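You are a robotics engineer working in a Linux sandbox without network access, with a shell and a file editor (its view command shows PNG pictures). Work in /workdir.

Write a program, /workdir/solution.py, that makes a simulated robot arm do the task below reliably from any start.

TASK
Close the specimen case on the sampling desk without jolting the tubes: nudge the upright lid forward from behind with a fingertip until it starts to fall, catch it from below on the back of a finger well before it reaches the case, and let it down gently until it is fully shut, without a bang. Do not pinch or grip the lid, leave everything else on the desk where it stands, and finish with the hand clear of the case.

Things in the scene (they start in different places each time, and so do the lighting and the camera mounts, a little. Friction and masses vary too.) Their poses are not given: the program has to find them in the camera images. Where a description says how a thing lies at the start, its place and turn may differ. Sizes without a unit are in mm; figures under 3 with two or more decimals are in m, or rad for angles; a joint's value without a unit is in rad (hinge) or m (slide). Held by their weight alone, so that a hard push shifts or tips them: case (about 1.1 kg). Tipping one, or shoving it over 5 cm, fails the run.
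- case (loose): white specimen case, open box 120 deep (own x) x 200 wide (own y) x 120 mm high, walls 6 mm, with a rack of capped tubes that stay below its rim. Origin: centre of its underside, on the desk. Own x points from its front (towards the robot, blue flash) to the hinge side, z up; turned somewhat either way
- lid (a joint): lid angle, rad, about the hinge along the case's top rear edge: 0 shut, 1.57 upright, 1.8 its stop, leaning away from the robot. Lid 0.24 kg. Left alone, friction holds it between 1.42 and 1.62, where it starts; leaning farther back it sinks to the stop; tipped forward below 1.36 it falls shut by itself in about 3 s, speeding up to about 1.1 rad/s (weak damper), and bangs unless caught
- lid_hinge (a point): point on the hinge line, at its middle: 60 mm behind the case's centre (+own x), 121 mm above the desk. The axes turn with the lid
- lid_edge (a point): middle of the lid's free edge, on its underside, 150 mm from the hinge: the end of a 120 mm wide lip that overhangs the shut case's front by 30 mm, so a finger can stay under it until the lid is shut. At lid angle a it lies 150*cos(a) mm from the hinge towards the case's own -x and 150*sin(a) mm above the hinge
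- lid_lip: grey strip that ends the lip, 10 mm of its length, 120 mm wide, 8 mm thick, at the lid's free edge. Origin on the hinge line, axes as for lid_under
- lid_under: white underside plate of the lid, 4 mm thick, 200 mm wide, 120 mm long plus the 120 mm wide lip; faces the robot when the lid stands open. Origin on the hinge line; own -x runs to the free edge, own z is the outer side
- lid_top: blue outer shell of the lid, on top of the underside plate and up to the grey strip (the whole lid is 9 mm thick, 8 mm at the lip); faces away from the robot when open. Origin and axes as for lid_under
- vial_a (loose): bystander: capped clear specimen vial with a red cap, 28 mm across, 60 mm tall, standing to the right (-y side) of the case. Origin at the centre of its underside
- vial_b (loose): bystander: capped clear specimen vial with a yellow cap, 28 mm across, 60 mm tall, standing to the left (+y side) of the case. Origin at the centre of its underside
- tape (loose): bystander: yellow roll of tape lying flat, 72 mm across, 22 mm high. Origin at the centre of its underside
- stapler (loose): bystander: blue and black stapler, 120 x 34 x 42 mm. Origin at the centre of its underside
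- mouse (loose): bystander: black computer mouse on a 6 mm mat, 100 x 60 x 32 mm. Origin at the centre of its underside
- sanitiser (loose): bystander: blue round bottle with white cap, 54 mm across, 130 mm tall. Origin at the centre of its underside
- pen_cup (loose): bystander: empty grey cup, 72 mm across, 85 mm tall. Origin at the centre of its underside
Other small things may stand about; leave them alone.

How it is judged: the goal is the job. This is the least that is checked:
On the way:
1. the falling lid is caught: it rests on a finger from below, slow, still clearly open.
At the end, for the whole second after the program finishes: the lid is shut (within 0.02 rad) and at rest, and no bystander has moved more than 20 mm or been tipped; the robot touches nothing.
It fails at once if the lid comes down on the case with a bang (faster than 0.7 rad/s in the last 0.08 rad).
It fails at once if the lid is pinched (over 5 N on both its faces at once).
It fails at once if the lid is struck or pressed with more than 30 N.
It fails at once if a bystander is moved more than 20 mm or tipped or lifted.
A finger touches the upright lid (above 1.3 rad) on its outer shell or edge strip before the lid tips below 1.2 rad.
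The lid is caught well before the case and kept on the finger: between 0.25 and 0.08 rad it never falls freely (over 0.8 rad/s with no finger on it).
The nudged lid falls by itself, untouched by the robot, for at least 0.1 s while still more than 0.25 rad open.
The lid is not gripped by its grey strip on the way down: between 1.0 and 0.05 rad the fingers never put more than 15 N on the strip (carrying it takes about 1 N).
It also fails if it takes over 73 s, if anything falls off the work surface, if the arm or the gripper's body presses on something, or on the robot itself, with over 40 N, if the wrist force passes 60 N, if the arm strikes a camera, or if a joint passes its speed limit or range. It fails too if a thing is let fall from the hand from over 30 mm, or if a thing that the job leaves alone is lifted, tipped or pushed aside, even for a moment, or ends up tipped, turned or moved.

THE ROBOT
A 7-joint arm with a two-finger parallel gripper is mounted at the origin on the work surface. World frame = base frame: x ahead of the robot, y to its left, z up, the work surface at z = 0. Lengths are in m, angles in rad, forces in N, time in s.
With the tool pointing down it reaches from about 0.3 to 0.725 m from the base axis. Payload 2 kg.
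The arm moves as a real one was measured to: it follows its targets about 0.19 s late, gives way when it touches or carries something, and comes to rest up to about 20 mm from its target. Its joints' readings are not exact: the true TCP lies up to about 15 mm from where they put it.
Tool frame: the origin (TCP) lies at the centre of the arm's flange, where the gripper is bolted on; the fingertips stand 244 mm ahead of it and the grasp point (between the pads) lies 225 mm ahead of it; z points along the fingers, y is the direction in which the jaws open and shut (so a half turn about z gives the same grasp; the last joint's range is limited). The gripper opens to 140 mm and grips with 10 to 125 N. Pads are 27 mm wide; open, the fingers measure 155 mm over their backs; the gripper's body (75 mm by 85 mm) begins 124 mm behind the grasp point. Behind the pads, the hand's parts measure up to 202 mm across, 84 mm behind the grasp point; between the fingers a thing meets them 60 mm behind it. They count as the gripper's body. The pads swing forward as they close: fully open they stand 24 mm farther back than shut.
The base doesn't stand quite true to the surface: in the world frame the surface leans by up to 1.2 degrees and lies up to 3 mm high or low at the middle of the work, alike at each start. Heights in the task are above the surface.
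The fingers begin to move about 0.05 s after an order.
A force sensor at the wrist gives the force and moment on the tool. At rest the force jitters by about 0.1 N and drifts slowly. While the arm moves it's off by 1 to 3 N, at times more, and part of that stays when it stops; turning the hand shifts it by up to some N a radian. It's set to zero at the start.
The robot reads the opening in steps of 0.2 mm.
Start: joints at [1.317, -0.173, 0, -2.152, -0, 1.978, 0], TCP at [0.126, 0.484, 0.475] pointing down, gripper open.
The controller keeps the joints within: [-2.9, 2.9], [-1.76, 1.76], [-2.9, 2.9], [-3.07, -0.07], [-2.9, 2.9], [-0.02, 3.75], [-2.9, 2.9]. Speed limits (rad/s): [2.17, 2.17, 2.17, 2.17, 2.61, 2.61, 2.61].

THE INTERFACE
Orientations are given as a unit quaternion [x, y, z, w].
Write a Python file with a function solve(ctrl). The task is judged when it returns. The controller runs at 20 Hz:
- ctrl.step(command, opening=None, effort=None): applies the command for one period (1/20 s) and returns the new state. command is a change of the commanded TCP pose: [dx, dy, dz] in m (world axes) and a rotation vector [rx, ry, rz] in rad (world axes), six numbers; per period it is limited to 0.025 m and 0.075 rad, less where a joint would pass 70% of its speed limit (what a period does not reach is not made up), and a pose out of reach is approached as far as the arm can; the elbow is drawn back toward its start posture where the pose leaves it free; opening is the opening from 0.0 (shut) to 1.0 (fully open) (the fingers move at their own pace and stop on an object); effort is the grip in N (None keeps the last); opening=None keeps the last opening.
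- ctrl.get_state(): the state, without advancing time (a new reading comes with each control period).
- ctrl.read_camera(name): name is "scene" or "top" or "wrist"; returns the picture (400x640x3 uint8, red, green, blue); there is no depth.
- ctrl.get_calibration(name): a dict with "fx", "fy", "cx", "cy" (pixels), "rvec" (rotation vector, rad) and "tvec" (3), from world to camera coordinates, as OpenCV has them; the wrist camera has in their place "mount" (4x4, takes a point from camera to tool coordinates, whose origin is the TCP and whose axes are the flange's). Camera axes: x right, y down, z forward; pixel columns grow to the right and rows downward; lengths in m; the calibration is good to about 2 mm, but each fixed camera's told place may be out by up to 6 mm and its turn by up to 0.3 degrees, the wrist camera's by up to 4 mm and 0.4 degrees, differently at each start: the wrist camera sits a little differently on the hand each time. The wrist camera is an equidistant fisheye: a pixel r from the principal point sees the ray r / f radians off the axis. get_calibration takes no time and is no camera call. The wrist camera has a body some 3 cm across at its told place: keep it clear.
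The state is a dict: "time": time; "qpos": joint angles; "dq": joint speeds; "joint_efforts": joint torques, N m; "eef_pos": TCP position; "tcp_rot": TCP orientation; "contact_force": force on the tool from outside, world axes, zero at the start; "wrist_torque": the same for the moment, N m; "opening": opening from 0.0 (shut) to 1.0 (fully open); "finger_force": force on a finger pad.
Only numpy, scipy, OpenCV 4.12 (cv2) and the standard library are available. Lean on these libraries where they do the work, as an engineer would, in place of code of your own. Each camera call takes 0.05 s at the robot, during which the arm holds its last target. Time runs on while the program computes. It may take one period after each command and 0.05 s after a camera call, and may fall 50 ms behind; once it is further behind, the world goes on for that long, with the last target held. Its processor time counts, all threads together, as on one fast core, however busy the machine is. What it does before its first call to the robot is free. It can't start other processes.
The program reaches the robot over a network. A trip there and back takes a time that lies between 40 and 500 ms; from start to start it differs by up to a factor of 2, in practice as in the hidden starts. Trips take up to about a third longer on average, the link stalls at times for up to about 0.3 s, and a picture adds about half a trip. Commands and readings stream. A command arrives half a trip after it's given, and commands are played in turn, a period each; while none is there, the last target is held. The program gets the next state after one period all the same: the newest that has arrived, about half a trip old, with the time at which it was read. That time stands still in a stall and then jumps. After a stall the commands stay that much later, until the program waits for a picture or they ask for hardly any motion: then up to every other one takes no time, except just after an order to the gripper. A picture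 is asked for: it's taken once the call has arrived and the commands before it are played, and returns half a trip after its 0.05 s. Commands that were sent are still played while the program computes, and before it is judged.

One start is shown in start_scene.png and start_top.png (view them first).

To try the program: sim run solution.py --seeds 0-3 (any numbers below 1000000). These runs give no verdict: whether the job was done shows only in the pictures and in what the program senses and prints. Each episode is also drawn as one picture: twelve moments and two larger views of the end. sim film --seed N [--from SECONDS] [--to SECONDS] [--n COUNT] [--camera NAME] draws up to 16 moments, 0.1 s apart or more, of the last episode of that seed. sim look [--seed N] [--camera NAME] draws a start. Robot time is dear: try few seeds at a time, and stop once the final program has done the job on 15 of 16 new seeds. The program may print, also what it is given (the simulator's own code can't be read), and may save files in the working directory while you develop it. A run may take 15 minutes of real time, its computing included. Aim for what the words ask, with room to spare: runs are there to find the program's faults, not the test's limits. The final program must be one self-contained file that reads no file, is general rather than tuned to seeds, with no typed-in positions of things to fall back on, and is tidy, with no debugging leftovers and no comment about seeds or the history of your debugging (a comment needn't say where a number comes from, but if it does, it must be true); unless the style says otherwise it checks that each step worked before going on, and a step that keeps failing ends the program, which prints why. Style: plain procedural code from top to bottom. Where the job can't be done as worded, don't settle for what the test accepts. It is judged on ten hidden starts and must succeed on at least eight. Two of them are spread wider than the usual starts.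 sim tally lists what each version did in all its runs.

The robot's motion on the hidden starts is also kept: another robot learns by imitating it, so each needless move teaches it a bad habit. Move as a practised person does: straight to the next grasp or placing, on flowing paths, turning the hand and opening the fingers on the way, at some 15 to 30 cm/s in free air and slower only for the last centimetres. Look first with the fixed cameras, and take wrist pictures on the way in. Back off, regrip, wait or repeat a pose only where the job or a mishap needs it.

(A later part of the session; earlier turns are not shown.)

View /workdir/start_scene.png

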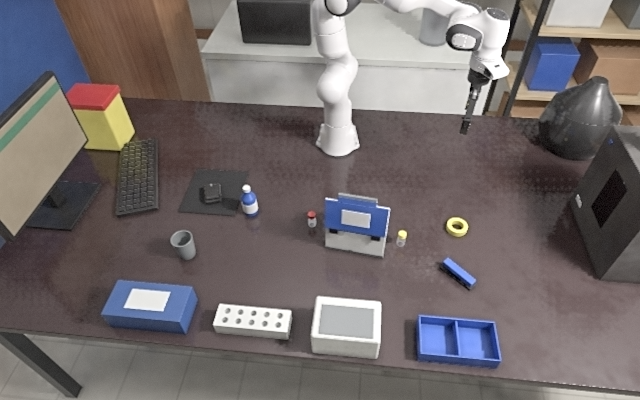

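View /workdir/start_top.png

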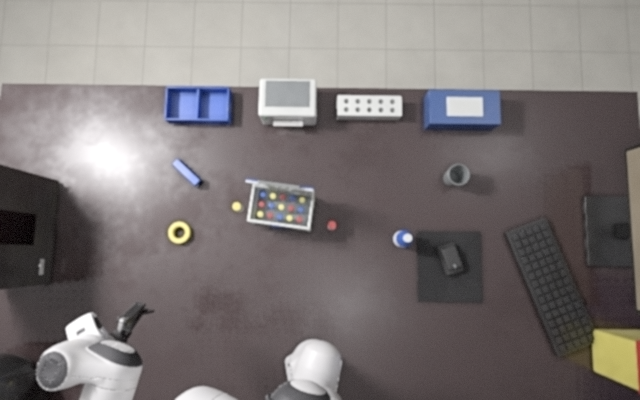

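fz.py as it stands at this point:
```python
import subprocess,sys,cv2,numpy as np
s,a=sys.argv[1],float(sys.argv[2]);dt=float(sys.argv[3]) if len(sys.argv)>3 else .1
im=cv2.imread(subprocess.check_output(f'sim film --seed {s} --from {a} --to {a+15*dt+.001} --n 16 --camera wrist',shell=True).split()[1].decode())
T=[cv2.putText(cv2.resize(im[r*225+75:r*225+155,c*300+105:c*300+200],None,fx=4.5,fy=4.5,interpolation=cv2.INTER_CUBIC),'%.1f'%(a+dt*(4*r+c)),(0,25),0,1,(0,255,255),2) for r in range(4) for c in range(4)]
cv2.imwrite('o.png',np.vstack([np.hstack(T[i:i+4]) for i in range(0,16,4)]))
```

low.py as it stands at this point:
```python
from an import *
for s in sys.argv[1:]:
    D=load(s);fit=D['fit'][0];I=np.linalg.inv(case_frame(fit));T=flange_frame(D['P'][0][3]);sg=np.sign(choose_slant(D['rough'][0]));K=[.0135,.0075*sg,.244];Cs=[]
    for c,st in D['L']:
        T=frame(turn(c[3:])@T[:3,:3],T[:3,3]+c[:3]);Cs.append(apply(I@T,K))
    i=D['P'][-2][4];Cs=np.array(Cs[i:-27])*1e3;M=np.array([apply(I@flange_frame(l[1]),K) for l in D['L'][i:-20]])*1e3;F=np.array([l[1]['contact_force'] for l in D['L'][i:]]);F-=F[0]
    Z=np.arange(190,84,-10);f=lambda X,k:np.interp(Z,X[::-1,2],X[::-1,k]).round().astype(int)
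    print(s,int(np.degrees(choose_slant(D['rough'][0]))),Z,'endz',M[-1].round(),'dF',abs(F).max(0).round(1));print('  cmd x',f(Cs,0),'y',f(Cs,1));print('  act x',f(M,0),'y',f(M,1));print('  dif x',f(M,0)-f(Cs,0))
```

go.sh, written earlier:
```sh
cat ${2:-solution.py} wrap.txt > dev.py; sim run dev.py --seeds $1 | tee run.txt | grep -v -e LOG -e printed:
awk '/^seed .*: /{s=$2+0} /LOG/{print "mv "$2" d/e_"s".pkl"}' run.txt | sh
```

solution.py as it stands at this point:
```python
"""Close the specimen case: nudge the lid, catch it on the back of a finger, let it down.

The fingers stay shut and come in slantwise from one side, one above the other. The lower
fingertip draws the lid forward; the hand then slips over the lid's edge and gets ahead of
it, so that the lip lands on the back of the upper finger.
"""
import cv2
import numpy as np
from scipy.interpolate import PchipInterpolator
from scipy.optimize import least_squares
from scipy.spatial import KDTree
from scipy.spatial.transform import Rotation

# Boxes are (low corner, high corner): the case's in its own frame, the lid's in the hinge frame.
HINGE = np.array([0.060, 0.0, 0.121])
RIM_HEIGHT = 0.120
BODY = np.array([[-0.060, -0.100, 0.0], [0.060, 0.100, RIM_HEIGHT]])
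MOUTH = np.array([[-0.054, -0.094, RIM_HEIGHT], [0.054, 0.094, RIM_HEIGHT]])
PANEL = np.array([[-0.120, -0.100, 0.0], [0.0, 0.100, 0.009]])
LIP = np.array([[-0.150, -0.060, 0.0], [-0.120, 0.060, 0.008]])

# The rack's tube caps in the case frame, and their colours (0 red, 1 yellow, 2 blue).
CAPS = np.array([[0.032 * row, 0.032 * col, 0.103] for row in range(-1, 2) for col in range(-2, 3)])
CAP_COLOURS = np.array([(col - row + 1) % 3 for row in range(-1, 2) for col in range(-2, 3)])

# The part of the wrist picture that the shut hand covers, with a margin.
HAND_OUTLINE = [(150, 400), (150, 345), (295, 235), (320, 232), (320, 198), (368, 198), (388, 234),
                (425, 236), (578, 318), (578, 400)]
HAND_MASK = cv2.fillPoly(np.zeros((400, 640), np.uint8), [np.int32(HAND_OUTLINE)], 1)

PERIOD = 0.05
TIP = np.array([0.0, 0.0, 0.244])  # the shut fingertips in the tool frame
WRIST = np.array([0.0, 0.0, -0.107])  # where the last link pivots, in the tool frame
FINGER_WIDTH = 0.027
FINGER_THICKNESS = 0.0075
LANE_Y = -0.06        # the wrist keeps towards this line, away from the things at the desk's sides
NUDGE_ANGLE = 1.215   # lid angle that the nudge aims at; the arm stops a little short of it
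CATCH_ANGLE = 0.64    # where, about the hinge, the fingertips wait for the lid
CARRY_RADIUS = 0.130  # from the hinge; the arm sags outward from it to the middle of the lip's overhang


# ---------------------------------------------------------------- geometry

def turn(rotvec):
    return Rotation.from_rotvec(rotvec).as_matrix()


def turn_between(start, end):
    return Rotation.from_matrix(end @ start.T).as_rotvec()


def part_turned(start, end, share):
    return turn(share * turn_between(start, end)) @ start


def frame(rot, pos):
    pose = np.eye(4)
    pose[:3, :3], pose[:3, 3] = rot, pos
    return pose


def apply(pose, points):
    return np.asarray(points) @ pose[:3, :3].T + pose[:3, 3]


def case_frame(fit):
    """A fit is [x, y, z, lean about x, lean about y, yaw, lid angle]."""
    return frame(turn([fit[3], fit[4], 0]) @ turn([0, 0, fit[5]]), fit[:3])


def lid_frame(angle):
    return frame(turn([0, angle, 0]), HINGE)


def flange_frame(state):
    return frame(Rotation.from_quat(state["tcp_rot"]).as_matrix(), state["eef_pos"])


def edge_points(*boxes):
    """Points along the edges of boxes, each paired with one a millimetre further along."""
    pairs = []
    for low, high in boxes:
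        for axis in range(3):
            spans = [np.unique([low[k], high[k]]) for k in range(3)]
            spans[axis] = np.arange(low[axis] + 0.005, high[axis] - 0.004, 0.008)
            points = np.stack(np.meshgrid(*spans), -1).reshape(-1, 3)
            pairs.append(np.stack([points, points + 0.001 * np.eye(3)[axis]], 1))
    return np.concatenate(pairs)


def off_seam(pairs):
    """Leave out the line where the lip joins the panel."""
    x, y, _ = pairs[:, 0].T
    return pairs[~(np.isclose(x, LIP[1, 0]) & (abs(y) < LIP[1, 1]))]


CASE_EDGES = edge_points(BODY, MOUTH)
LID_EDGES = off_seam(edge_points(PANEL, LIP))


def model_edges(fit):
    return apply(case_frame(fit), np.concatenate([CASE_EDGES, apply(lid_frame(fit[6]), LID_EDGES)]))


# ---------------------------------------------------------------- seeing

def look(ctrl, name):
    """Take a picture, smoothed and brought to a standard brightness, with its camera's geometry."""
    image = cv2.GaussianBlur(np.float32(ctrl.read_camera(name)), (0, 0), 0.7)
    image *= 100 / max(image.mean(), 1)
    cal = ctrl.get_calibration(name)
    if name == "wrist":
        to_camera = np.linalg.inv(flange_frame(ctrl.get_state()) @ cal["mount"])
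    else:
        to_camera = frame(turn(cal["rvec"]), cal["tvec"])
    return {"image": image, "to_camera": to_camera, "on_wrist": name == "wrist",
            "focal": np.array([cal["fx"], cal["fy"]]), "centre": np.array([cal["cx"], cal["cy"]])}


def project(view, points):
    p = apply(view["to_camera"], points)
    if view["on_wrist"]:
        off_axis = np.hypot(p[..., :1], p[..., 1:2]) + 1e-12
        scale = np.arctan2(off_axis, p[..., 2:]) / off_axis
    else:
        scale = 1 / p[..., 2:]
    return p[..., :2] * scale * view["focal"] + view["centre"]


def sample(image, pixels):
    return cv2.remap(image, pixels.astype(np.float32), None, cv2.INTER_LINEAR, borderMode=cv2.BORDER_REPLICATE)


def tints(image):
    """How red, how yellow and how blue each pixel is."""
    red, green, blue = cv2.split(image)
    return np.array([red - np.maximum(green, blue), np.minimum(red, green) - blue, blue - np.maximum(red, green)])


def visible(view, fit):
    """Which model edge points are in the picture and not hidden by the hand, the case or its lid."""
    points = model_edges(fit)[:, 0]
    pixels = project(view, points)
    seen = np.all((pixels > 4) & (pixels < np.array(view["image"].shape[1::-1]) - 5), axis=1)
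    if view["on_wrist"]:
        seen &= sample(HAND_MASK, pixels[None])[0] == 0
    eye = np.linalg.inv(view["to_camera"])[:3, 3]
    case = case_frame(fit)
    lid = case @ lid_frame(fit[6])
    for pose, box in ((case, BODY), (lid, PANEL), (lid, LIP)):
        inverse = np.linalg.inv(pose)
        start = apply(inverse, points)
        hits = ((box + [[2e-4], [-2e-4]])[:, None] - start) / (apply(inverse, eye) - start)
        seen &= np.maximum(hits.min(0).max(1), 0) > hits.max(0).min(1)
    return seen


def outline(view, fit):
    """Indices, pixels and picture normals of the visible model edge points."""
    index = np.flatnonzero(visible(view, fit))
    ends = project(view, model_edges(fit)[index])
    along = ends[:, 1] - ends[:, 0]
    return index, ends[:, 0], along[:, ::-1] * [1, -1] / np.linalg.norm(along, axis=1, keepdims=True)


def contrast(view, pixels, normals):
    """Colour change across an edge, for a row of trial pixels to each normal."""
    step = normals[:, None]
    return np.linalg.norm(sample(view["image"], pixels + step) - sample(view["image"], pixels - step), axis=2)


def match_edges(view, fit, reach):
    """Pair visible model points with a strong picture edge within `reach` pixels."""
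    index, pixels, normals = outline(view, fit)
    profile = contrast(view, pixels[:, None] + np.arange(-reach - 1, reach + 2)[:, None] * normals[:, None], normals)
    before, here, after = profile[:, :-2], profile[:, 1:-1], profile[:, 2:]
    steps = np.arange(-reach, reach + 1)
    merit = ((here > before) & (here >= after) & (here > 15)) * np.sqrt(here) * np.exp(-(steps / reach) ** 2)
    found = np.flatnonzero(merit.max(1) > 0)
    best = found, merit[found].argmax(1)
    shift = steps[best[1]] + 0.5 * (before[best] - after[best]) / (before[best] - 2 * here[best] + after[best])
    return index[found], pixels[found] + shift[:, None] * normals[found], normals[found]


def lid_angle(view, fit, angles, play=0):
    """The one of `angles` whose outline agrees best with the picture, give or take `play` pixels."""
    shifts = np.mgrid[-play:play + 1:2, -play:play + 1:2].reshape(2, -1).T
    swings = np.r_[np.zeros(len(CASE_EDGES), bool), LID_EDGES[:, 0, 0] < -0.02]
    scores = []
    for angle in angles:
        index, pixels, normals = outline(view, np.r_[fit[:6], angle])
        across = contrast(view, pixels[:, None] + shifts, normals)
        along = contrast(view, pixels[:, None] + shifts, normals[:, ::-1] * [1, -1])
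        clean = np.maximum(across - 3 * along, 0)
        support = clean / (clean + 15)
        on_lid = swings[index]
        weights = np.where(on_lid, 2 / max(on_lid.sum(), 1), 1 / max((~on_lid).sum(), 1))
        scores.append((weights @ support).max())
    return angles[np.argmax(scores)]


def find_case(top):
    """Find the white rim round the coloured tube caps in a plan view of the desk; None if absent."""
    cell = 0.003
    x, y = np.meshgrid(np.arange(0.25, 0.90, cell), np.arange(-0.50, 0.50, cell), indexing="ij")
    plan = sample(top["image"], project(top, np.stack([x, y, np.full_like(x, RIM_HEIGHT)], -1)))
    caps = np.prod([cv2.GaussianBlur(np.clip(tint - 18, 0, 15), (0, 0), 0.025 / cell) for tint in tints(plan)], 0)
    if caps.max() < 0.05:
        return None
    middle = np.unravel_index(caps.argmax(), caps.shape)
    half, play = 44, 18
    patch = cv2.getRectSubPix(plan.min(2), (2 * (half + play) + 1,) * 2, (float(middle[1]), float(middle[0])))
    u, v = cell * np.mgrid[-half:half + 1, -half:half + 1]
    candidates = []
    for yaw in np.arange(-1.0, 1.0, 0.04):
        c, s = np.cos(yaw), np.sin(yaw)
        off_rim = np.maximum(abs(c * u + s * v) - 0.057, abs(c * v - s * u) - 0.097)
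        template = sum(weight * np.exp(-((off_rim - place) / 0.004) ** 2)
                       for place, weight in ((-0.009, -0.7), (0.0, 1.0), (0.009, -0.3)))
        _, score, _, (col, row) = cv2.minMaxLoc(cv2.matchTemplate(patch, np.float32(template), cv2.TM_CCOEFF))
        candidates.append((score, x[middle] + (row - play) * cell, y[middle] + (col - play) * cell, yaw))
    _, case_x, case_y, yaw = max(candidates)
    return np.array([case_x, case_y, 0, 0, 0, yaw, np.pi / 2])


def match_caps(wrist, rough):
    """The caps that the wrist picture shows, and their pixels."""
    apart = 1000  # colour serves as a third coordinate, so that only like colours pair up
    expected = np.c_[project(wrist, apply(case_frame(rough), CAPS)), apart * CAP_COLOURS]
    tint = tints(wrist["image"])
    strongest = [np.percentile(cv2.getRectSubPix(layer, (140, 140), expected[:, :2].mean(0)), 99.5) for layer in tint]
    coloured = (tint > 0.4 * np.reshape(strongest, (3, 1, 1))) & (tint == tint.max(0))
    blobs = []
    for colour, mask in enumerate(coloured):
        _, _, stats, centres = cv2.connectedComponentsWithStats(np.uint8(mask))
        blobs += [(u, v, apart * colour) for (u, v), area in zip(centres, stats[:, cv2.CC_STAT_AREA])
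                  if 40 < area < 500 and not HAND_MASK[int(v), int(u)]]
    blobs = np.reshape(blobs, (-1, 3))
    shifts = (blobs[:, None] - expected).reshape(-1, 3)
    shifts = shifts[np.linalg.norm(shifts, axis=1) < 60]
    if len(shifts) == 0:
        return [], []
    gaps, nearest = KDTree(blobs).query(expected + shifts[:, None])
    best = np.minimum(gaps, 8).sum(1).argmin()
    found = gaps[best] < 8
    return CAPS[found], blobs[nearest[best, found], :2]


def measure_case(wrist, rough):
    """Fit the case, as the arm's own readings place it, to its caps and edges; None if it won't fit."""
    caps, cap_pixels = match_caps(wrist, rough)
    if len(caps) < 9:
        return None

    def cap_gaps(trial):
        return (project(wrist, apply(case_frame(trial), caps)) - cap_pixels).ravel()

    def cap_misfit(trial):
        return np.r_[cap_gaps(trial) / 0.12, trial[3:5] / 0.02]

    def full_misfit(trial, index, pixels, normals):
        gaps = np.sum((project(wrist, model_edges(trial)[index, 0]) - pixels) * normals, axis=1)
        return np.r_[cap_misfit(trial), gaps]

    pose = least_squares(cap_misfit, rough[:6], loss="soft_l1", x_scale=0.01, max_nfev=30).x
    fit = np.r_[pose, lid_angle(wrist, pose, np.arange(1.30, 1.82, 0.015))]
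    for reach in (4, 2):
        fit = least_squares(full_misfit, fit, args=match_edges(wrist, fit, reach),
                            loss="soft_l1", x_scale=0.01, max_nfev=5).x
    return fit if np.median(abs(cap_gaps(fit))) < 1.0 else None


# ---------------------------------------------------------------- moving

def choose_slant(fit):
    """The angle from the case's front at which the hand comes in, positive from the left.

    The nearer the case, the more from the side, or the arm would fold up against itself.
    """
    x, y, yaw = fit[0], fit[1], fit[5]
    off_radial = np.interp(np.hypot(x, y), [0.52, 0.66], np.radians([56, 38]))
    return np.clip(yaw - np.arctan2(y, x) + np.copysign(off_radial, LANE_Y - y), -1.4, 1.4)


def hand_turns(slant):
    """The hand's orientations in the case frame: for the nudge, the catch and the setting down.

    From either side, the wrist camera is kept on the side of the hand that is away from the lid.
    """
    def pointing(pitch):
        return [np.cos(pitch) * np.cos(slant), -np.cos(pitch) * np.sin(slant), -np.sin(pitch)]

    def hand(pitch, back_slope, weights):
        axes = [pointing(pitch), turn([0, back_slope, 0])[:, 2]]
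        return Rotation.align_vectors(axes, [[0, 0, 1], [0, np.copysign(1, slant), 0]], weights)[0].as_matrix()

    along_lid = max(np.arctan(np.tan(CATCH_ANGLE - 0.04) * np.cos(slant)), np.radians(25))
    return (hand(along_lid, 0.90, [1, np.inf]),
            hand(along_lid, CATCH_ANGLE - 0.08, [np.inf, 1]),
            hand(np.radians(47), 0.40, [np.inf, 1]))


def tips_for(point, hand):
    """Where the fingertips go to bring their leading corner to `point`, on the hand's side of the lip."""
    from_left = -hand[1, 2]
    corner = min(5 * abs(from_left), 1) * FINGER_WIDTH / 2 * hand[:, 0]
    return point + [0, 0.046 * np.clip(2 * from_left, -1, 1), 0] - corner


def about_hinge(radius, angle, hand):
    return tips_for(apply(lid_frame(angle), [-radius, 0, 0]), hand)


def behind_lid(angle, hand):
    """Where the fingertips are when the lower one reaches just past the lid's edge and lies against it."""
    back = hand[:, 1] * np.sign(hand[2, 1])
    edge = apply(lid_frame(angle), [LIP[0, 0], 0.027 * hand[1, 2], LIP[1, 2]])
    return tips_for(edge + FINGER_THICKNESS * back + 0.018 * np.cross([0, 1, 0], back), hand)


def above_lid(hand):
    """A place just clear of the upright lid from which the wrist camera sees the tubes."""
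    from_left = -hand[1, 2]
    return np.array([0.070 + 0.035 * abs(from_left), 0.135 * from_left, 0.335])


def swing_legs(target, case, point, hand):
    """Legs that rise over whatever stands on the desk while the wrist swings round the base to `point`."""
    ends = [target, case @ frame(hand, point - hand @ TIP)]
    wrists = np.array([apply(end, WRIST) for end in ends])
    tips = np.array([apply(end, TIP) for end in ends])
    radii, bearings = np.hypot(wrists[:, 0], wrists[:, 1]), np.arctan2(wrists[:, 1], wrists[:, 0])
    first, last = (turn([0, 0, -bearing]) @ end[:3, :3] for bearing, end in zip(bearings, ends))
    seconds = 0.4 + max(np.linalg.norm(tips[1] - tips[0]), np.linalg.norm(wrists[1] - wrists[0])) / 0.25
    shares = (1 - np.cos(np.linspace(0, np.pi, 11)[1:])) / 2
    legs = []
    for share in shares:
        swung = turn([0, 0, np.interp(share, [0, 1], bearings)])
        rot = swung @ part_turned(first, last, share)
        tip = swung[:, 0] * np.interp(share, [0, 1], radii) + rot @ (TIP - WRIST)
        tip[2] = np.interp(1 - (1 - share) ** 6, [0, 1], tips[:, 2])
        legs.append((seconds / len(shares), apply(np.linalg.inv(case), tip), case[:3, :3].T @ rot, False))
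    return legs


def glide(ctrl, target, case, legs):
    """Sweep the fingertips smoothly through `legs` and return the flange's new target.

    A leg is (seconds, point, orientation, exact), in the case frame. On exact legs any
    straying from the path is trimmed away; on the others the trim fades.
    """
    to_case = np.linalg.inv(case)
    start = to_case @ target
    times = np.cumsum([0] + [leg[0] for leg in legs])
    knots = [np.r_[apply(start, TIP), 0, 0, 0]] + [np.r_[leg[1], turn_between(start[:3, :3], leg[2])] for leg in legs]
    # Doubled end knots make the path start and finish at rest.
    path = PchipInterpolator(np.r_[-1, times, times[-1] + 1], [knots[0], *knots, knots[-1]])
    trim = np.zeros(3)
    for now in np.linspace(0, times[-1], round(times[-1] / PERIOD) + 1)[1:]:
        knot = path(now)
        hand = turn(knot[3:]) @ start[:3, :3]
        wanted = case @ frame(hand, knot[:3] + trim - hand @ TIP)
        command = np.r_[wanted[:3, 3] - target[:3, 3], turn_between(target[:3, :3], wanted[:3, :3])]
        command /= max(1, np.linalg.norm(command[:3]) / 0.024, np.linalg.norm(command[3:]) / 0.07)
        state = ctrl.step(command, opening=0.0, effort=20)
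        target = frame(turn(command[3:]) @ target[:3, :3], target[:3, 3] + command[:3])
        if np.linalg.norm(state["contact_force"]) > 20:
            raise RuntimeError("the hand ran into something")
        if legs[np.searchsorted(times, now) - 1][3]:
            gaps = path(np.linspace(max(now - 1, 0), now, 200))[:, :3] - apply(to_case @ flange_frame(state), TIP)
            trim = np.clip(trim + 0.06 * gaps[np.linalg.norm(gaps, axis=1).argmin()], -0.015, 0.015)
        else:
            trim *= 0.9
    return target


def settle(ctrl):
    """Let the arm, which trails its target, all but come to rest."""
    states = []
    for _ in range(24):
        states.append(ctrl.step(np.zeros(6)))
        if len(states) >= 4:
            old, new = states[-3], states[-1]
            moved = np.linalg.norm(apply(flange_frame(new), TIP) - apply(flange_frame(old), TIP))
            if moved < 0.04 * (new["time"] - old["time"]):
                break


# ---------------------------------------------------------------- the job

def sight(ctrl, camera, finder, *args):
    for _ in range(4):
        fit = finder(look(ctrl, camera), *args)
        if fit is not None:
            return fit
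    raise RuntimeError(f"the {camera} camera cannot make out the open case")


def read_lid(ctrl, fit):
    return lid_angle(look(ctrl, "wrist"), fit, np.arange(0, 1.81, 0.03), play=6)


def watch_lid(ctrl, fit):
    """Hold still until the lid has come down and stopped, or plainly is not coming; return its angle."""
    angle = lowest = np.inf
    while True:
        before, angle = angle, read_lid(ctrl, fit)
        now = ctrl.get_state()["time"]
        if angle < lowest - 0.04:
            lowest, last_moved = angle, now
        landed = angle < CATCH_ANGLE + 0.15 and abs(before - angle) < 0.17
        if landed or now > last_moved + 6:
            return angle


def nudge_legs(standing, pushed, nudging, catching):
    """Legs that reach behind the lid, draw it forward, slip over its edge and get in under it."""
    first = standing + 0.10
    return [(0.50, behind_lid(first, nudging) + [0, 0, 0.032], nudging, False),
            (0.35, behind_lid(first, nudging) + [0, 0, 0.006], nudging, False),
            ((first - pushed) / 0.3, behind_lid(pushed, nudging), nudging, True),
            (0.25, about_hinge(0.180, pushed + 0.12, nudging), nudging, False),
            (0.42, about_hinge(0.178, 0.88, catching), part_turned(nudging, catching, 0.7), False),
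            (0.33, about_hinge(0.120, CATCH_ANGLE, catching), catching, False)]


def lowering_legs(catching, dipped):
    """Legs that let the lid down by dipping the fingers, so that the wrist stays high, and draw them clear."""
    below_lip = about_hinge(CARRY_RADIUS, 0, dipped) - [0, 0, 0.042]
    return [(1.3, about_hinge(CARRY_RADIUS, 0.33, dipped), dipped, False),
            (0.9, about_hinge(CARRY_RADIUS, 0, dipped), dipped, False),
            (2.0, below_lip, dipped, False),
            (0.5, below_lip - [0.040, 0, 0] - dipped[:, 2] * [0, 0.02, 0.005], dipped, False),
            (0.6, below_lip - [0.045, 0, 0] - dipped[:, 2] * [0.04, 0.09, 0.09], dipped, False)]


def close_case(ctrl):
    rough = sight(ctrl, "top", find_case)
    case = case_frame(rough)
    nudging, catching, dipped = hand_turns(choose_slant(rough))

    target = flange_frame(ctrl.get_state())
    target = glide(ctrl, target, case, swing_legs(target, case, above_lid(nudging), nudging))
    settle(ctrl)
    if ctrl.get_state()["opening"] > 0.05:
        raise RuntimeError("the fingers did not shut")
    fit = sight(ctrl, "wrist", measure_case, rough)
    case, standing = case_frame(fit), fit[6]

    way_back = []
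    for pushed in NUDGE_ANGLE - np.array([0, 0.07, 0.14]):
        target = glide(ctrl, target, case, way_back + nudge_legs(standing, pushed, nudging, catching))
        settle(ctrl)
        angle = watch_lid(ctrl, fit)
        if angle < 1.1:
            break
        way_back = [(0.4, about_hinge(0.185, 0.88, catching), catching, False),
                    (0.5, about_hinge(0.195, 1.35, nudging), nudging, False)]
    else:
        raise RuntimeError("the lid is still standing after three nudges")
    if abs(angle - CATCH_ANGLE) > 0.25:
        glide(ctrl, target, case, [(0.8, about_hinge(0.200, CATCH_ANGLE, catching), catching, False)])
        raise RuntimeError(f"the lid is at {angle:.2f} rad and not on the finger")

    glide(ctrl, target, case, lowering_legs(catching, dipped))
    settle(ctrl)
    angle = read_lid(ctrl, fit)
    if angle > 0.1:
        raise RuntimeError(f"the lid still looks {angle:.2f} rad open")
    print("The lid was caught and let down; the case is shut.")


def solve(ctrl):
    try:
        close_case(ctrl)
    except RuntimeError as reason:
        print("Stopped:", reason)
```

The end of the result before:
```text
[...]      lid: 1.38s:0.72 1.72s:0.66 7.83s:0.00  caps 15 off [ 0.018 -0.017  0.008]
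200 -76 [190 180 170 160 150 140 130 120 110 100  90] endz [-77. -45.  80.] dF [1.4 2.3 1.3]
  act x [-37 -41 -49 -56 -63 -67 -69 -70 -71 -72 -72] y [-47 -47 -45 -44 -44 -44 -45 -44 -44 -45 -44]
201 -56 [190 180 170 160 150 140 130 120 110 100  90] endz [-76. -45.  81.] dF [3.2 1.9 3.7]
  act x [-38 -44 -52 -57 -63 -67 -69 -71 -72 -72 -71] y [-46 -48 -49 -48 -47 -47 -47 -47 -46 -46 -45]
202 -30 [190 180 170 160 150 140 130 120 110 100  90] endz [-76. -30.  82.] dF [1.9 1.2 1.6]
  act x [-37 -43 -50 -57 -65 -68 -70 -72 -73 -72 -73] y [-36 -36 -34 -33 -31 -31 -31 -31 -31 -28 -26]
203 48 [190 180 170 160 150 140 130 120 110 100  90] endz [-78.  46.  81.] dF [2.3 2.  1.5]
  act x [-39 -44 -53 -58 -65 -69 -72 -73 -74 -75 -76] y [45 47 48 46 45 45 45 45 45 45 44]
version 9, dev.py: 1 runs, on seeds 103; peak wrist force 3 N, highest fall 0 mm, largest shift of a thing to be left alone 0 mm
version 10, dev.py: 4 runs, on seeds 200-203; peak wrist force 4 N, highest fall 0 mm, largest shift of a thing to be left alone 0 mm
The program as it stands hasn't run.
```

```bash
cd /workdir; python3 an.py 201 -v | tail -58; python3 an.py 200 -v | sed -n 22,38p; t=$(python3 an.py 200 -v | sed -n 24p | cut -d' ' -f1); python3 fz.py 200 $t; cp o.png o2.png; t=$(python3 an.py 201 -v | tail -42 | head -1| cut -d' ' -f1); python3 fz.py 201 $t 0.2
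```

View /workdir/o2.png

View /workdir/o.png

```text
8.36 [-0.056 -0.037  0.191] [0.418 0.615 0.124] [ 1.3  0.5 -0.2]
9.91 [-0.053 -0.038  0.194] [0.45  0.642 0.124] [ 0.6 -0.1 -0.1]
10.01 [-0.053 -0.038  0.194] [0.45  0.642 0.124] [ 0.8 -0.2  0.2]
10.11 [-0.053 -0.038  0.194] [0.45  0.642 0.124] [ 0.7 -0.2  0.2]
10.21 [-0.052 -0.038  0.193] [0.448 0.641 0.123] [ 0.6 -0.3  0.4]
10.31 [-0.052 -0.038  0.192] [0.439 0.636 0.122] [0.2 0.5 0.8]
10.41 [-0.051 -0.038  0.189] [0.422 0.626 0.119] [ 0.3 -0.   0.5]
10.51 [-0.052 -0.039  0.186] [0.394 0.608 0.118] [-0.1 -0.4  0.6]
10.61 [-0.054 -0.04   0.183] [0.368 0.591 0.119] [ 0.8 -0.7  0.2]
10.71 [-0.056 -0.04   0.18 ] [0.346 0.577 0.119] [ 1.1 -1.   0.2]
10.81 [-0.058 -0.041  0.178] [0.326 0.563 0.12 ] [ 1.4 -0.8  0. ]
10.91 [-0.06  -0.041  0.176] [0.307 0.553 0.121] [ 0.8 -1.   0.3]
11.01 [-0.062 -0.041  0.174] [0.288 0.54  0.121] [ 0.6 -1.9  0.7]
11.11 [-0.064 -0.041  0.172] [0.269 0.524 0.122] [ 0.6 -1.6  0.3]
11.21 [-0.065 -0.041  0.169] [0.252 0.511 0.122] [ 0.5 -1.4  0.2]
11.31 [-0.066 -0.041  0.167] [0.235 0.501 0.122] [-0.2 -1.6  1.1]
11.41 [-0.067 -0.041  0.165] [0.219 0.491 0.122] [-0.4 -1.4  1.4]
11.51 [-0.069 -0.041  0.162] [0.194 0.472 0.123] [-0.2 -1.5  1.2]
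11.61 [-0.071 -0.041  0.158] [0.161 0.442 0.124] [ 0.8 -1.4  0.2]
11.71 [-0.074 -0.041  0.154] [0.125 0.41  0.125] [ 1. -1.  0.]
11.81 [-0.076 -0.04   0.149] [0.09  0.372 0.126] [ 0.7 -0.6  0.7]
11.91 [-0.079 -0.039  0.145] [0.054 0.338 0.127] [ 1.  -1.2  0.7]
12.01 [-0.08  -0.039  0.14 ] [0.018 0.304 0.128] [ 0.4 -1.   0.4]
12.11 [-0.081 -0.039  0.135] [-0.019  0.268  0.129] [ 0.6 -0.7  0.3]
12.21 [-0.083 -0.039  0.13 ] [-0.055  0.235  0.13 ] [ 0.3 -1.   0.2]
12.31 [-0.084 -0.039  0.125] [-0.087  0.204  0.13 ] [-0.5 -0.9  0.4]
12.41 [-0.084 -0.039  0.121] [-0.114  0.178  0.131] [-0.4 -1.1  0.2]
12.51 [-0.085 -0.039  0.118] [-0.137  0.155  0.132] [-1.  -1.5  0. ]
12.61 [-0.086 -0.039  0.115] [-0.158  0.134  0.132] [-1.7 -1.6  0.5]
12.71 [-0.086 -0.039  0.111] [-0.18   0.112  0.133] [-1.6 -1.3  0.3]
12.81 [-0.086 -0.039  0.109] [-0.2    0.093  0.133] [-1.3 -1.3  0.2]
12.91 [-0.086 -0.039  0.106] [-0.219  0.078  0.133] [-1.  -1.4 -0.1]
13.01 [-0.086 -0.039  0.103] [-0.239  0.064  0.133] [-1.1 -1.3  0.2]
13.11 [-0.086 -0.039  0.1  ] [-0.258  0.045  0.134] [-0.9 -1.2  0.2]
13.21 [-0.086 -0.039  0.097] [-0.276  0.026  0.134] [-1.1 -1.3 -0.3]
13.31 [-0.086 -0.039  0.094] [-0.293  0.014  0.135] [-1.  -0.9 -0. ]
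13.41 [-0.086 -0.039  0.092] [-0.31  -0.008  0.135] [-1.  -0.7 -0. ]
13.51 [-0.086 -0.038  0.09 ] [-0.322 -0.015  0.136] [-2.5 -1.6  3.5]
13.61 [-0.085 -0.038  0.09 ] [-0.322 -0.009  0.135] [-1.5 -1.5  2.1]
13.71 [-0.085 -0.038  0.09 ] [-0.324 -0.006  0.135] [-1.9 -1.7  3.3]
13.81 [-0.084 -0.038  0.09 ] [-0.325 -0.002  0.134] [-2.  -1.5  3.3]
13.91 [-0.084 -0.038  0.09 ] [-0.329 -0.005  0.134] [-1.9 -1.5  3.1]
14.01 [-0.084 -0.037  0.089] [-0.335 -0.012  0.135] [-1.4 -1.1  2.9]
14.11 [-0.084 -0.037  0.087] [-0.344 -0.021  0.135] [-0.3 -0.3  1.8]
14.21 [-0.085 -0.036  0.086] [-0.354 -0.037  0.135] [ 0.7 -0.3  0.6]
14.31 [-0.085 -0.036  0.084] [-0.363 -0.047  0.136] [ 1.3 -0.4  0.5]
14.41 [-0.085 -0.036  0.083] [-0.368 -0.058  0.137] [ 1.5 -0.1  1. ]
14.51 [-0.087 -0.037  0.081] [-0.34  -0.08   0.139] [ 1.8 -0.   0.8]
14.61 [-0.093 -0.039  0.078] [-0.349 -0.169  0.145] [1.8 0.2 0.4]
14.71 [-0.1   -0.042  0.076] [  nan   nan 0.153] [ 0.8  0.2 -0.5]
14.81 [-0.107 -0.045  0.076] [ nan  nan 0.16] [0.5 0.7 0. ]
14.91 [-0.113 -0.051  0.079] [  nan   nan 0.165] [-0.1  1.1 -0.2]
15.01 [-0.117 -0.059  0.085] [  nan   nan 0.167] [ 1.1  0.4 -0.8]
15.11 [-0.121 -0.068  0.098] [  nan   nan 0.169] [ 1.7 -0.2 -0.3]
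15.21 [-0.124 -0.078  0.113] [  nan   nan 0.171] [ 0.9 -0.5  0.8]
15.31 [-0.127 -0.086  0.128] [  nan   nan 0.174] [ 1.2 -1.   0.9]
15.41 [-0.129 -0.091  0.139] [  nan   nan 0.176] [ 1.4 -0.7  1.5]
15.51 [-0.129 -0.092  0.145] [  nan   nan 0.177] [ 0.9 -0.3  1. ]
6.59 [ 0.067 -0.016  0.263] [1.464 1.719 0.128] [1.3 0.8 2.3]
6.69 [ 0.061 -0.016  0.262] [1.42  1.676 0.127] [1.3 0.6 1.6]
6.79 [ 0.055 -0.016  0.261] [1.377 1.632 0.126] [0.3 0.8 0.7]
6.89 [ 0.049 -0.016  0.26 ] [1.335 1.586 0.125] [1.2 1.4 0.6]
6.99 [ 0.043 -0.015  0.259] [1.296 1.539 0.125] [1.4 0.8 0.8]
7.09 [ 0.037 -0.015  0.26 ] [1.263 1.495 0.126] [1.3 0.9 0.9]
7.19 [ 0.032 -0.015  0.262] [1.246 1.461 0.13 ] [ 1.   2.2 -0. ]
7.29 [ 0.029 -0.021  0.27 ] [1.264 1.45  0.138] [ 1.   1.8 -0.8]
7.39 [ 0.028 -0.032  0.283] [  nan   nan 0.151] [ 0.8 -0.1  1. ]
7.49 [ 0.021 -0.04   0.294] [  nan   nan 0.164] [2.2 0.2 2.3]
7.59 [ 0.004 -0.042  0.294] [  nan   nan 0.168] [1.3 0.6 1.6]
7.69 [-0.019 -0.041  0.285] [  nan   nan 0.169] [0.6 1.  1.6]
7.79 [-0.04  -0.04   0.272] [  nan   nan 0.169] [-0.2  0.9  1.2]
7.89 [-0.053 -0.039  0.259] [  nan   nan 0.166] [0.6 2.7 2.5]
7.99 [-0.059 -0.04   0.242] [  nan   nan 0.158] [-0.2  1.8  1.5]
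8.09 [-0.06  -0.041  0.222] [0.603 0.772 0.145] [-0.   1.3  1.1]
8.19 [-0.059 -0.042  0.204] [0.494 0.688 0.132] [-0.4  0.8 -0.7]
```

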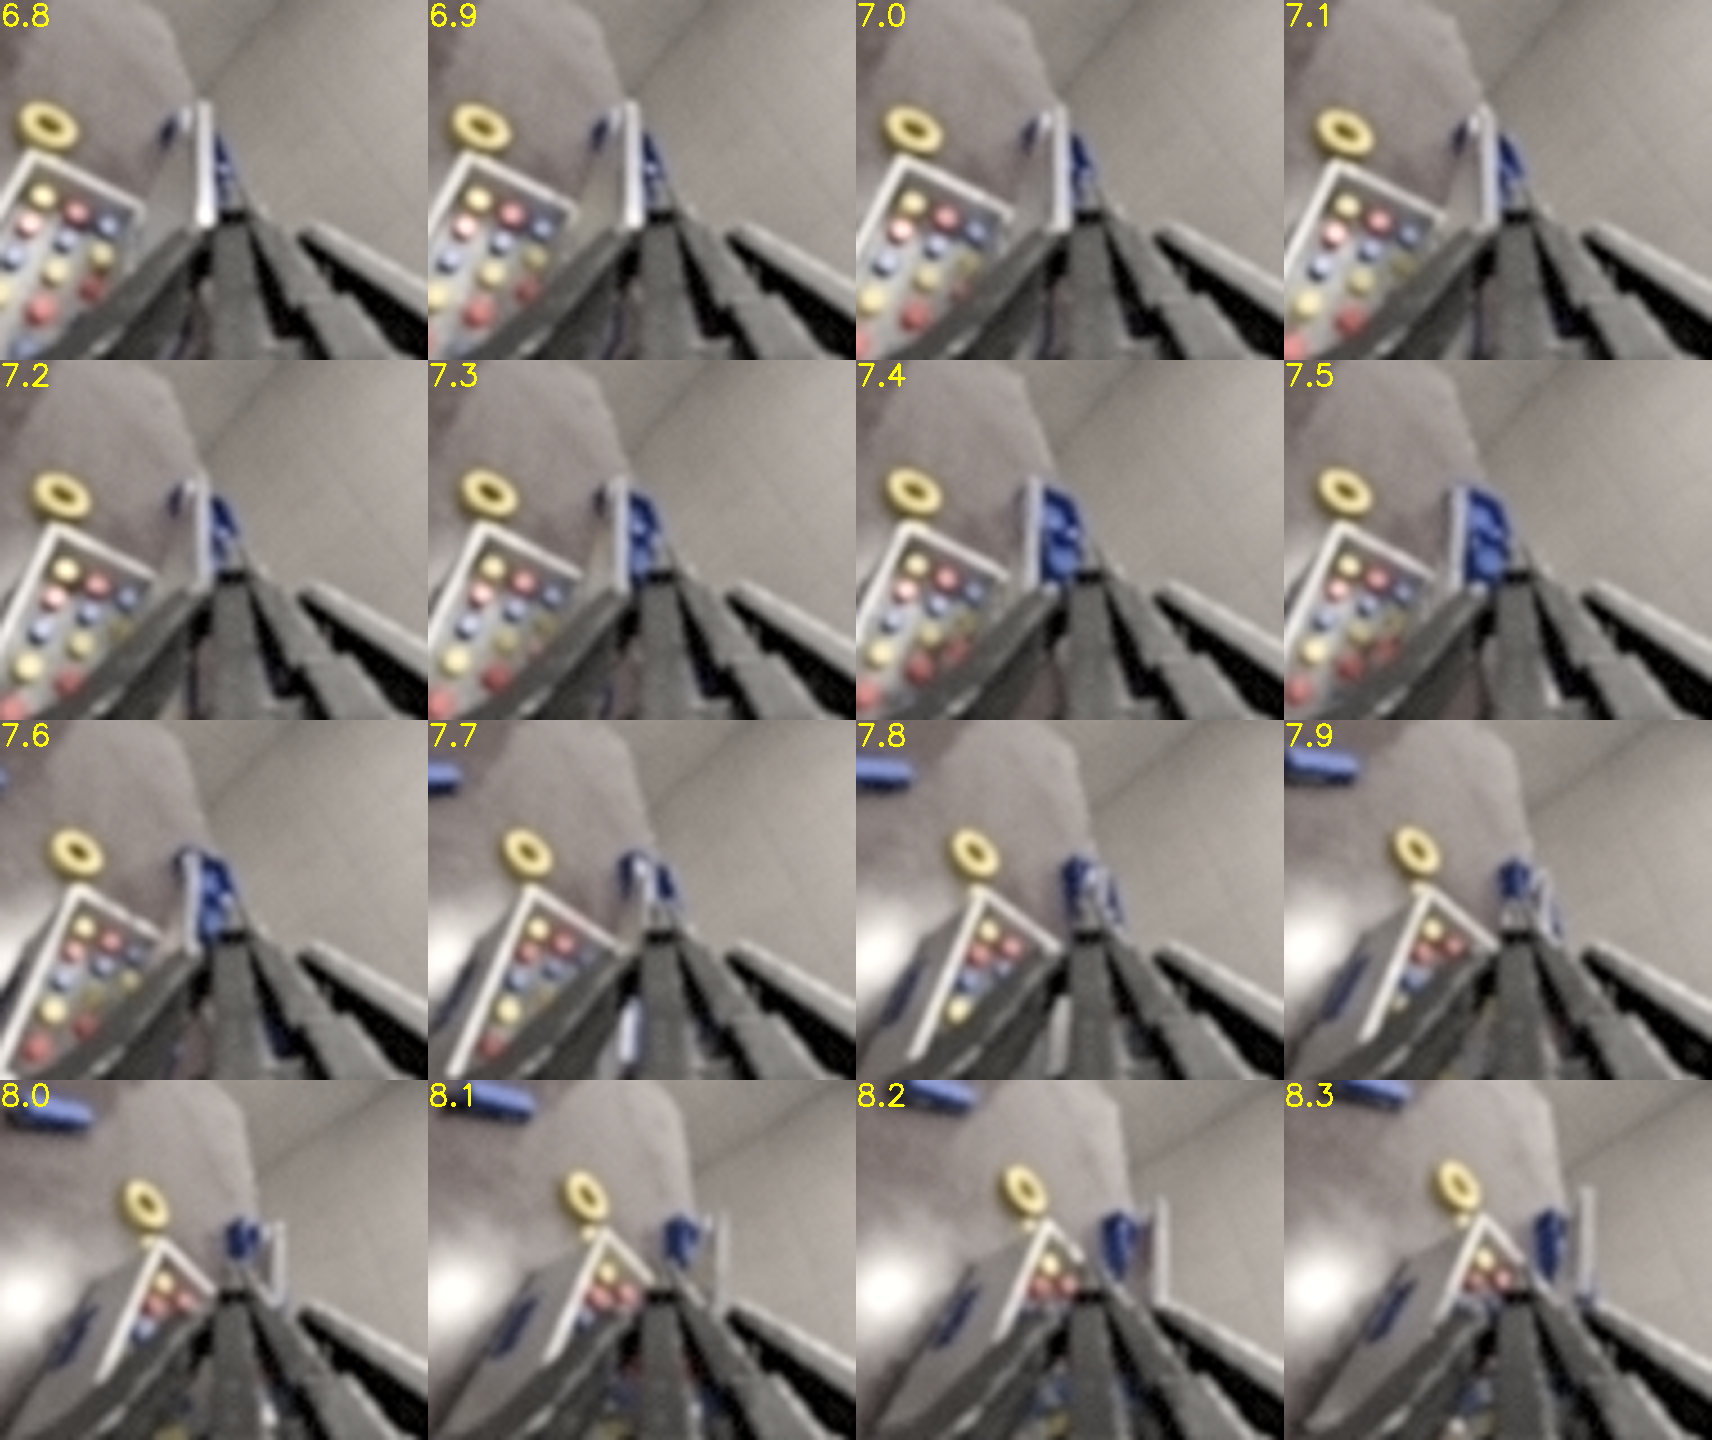

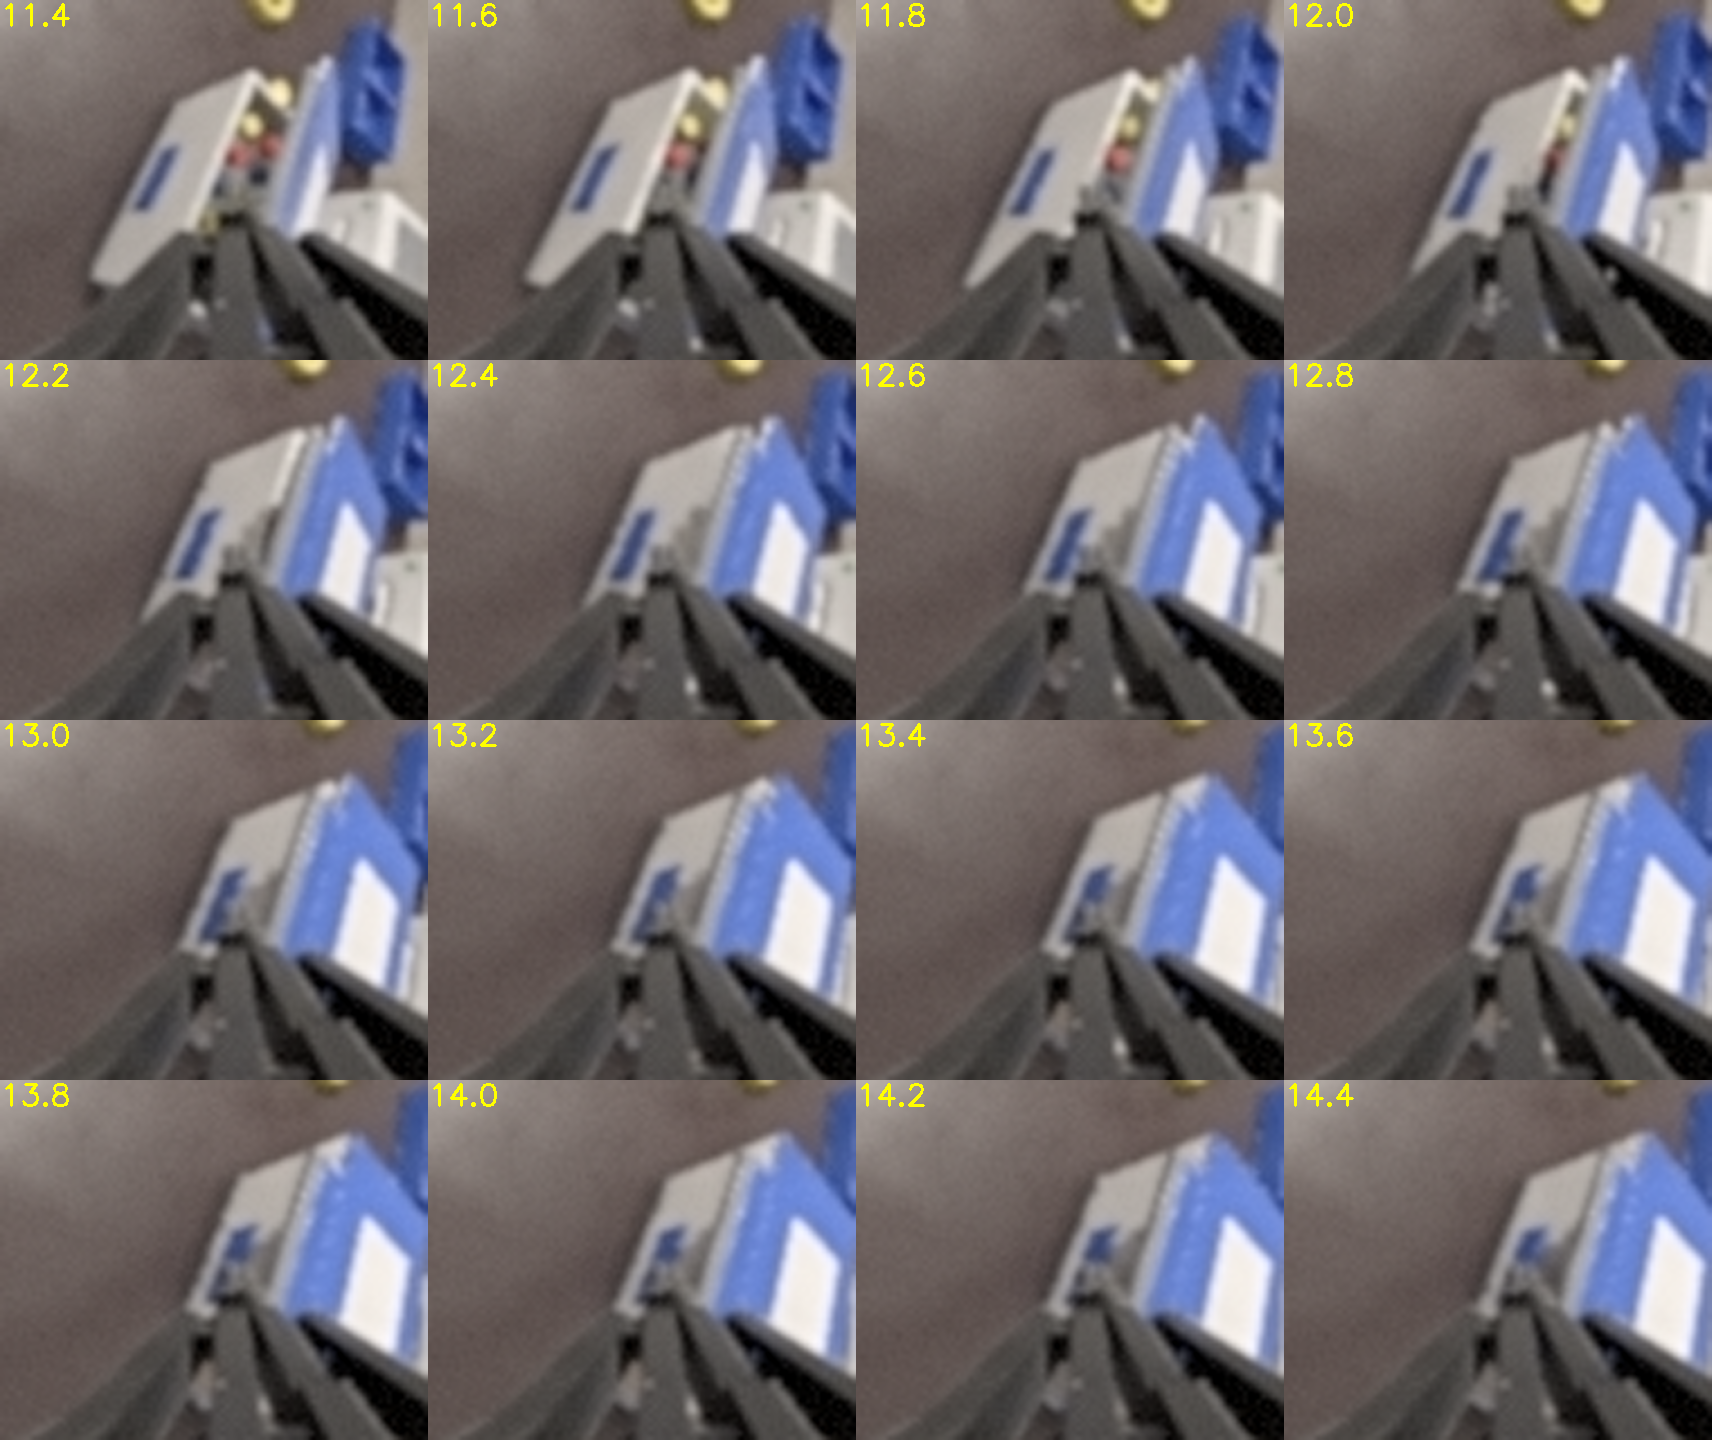

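```bash
cd /workdir; python3 - <<'E'
s=open('solution.py').read()
a=s.index('    below_lip = ');b=s.index('\n\ndef close_case')
s=s[:a]+'''    at_rim = about_hinge(CARRY_RADIUS, 0, dipped)
    back = -dipped[:, 2] * [1, 1, 0] / np.hypot(*dipped[:2, 2])
    return [(1.3, about_hinge(CARRY_RADIUS, 0.33, dipped), dipped, False),
            (1.0, at_rim, dipped, False),
            (0.9, at_rim + [0, 0, -0.020], dipped, False),
            (1.2, at_rim + [0, 0, -0.037] + 0.012 * back, dipped, False),
            (0.5, at_rim + [-0.025, 0, -0.035] + 0.030 * back, dipped, False),
            (0.6, at_rim + [-0.030, 0, 0.025] + 0.065 * back, dipped, False)]
'''+s[b:]
s=s.replace("landed = angle < CATCH_ANGLE + 0.15 and","landed = max(before, angle) < CATCH_ANGLE + 0.18 and")
open('solution.py','w').write(s)
E
OMP_NUM_THREADS=1 python3 emu.py | cut -c1-100 | head -17; bash go.sh 201,300-304 | grep -v -e drawn -e peaks; python3 an.py 201 $(seq 300 304); python3 low.py 201 $(seq 300 304) | grep -v -e cmd -e dif; sim tally | tail -2
```

```text
[ 0.38 -0.1  -0.1  -2.53 -1.53  2.12  0.3 ] [ 0.37 -0.1  -0.09 -2.55 -1.51  2.12  0.28]
The lid was caught and let down; the case is shut.
The lid was caught and let down; the case is shut.
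The lid was caught and let down; the case is shut.
The lid was caught and let down; the case is shut.
The lid was caught and let down; the case is shut.
The lid was caught and let down; the case is shut.
The lid was caught and let down; the case is shut.
The lid was caught and let down; the case is shut.
The lid was caught and let down; the case is shut.
The lid was caught and let down; the case is shut.
The lid was caught and let down; the case is shut.
The lid was caught and let down; the case is shut.
The lid was caught and let down; the case is shut.
The lid was caught and let down; the case is shut.
The lid was caught and let down; the case is shut.
The lid was caught and let down; the case is shut.
seed 201: ran (17.73 s, 0.61 s of it while the program computed)
    The lid was caught and let down; the case is shut.
seed 300: ran (17.25 s, 0.33 s of it while the program computed)
    The lid was caught and let down; the case is shut.
seed 301: ran (17.05 s, 0.41 s of it while the program computed)
    The lid was caught and let down; the case is shut.
seed 302: ran (17.07 s, 0.34 s of it while the program computed)
    The lid was caught and let down; the case is shut.
seed 303: ran (18.3 s, 0.52 s of it while the program computed)
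    The lid was caught and let down; the case is shut.
seed 304: ran (17.53 s, 0.45 s of it while the program computed)
    The lid was caught and let down; the case is shut.
6 run
201 xy [0.598 0.073] ry -0.20 phi -56 a0 1.52 lean [0.018 0.032] | nudge 1.257 rmin 0.128 over 0.173 race 0.85s enter 0.80 rest 0.64 r 0.123| low r 0.129-0.135 wall 0.011 v 0.11 end -0.22 stalls 0
     lid: 1.36s:1.11 1.66s:1.02 1.95s:0.99 2.23s:0.87 2.52s:0.75 2.81s:0.66 9.02s:0.00  caps 15 off [-0.001 -0.006  0.012]
300 xy [0.511 0.004] ry -0.49 phi -80 a0 1.55 lean [0.027 0.01 ] | nudge 1.257 rmin 0.128 over 0.169 race 0.85s enter 0.78 rest 0.67 r 0.122| low r 0.131-0.136 wall 0.011 v 0.20 end -0.22 stalls 0
     lid: 1.38s:0.78 1.73s:0.69 8.05s:0.00  caps 15 off [ 0.003 -0.004  0.011]
301 xy [0.526 0.01 ] ry 0.74 phi -12 a0 1.57 lean [-0.004  0.004] | nudge 1.259 rmin 0.126 over 0.177 race 0.80s enter 0.71 rest 0.66 r 0.119| low r 0.127-0.132 wall 0.009 v 0.12 end -0.19 stalls 0
     lid: 1.38s:0.93 1.75s:0.72 2.11s:0.69 8.44s:0.00  caps 15 off [ 0.003 -0.003  0.012]
302 xy [0.616 0.13 ] ry 0.35 phi -21 a0 1.51 lean [ 0.029 -0.041] | nudge 1.242 rmin 0.126 over 0.176 race 0.90s enter 0.78 rest 0.62 r 0.122| low r 0.129-0.134 wall 0.011 v 0.09 end -0.20 stalls 0
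     lid: 1.46s:0.63 1.86s:0.66 8.21s:0.03  caps 15 off [ 0.006 -0.003  0.012]
303 xy [0.646 0.049] ry 0.20 phi -27 a0 1.55 lean [0.01  0.016] | nudge 1.258 rmin 0.125 over 0.176 race 0.86s enter 0.80 rest 0.62 r 0.122| low r 0.130-0.135 wall 0.012 v 0.12 end -0.24 stalls 0
     lid: 1.47s:1.17 1.91s:1.02 2.37s:0.78 2.81s:0.66 9.25s:0.03  caps 15 off [ 0.001 -0.002  0.016]
304 xy [0.556 0.049] ry -0.09 phi -56 a0 1.47 lean [0.014 0.02 ] | nudge 1.260 rmin 0.128 over 0.172 race 0.90s enter 0.78 rest 0.65 r 0.123| low r 0.130-0.135 wall 0.011 v 0.09 end -0.24 stalls 0
     lid: 1.46s:1.02 1.85s:0.81 2.25s:0.66 8.59s:0.00  caps 15 off [-0.007 -0.01   0.011]
201 -56 [190 180 170 160 150 140 130 120 110 100  90] endz [-79. -57.  84.] dF [2.2 1.5 1.4]
  act x [-38 -44 -52 -57 -63 -67 -69 -71 -73 -72 -72] y [-47 -48 -49 -48 -47 -47 -47 -47 -46 -46 -51]
300 -80 [190 180 170 160 150 140 130 120 110 100  90] endz [-75. -56.  86.] dF [2.2 2.5 1.6]
  act x [-37 -40 -51 -58 -63 -68 -70 -72 -73 -74 -71] y [-44 -43 -42 -43 -44 -45 -45 -44 -44 -44 -52]
301 -12 [190 180 170 160 150 140 130 120 110 100  90] endz [-87. -25.  88.] dF [1.4 1.8 1.7]
  act x [-35 -42 -49 -57 -62 -65 -68 -70 -70 -70 -74] y [-14 -15 -16 -16 -15 -15 -15 -15 -15 -15 -17]
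302 -21 [190 180 170 160 150 140 130 120 110 100  90] endz [-86. -32.  85.] dF [1.7 1.5 1.8]
  act x [-39 -44 -51 -58 -64 -67 -69 -71 -72 -71 -76] y [-25 -25 -24 -23 -21 -21 -21 -21 -21 -17 -21]
303 -27 [190 180 170 160 150 140 130 120 110 100  90] endz [-84. -35.  83.] dF [2.  2.3 1.9]
  act x [-38 -44 -54 -60 -65 -68 -71 -72 -73 -73 -74] y [-35 -35 -32 -31 -30 -30 -30 -30 -30 -30 -30]
304 -56 [190 180 170 160 150 140 130 120 110 100  90] endz [-78. -56.  87.] dF [2.5 1.4 2.4]
  act x [-37 -43 -51 -57 -62 -68 -70 -71 -72 -72 -73] y [-44 -48 -46 -45 -44 -44 -44 -44 -44 -44 -50]
version 11, dev.py: 6 runs, on seeds 201,300-304; peak wrist force 3 N, highest fall 0 mm, largest shift of a thing to be left alone 0 mm
The program as it stands hasn't run.
```

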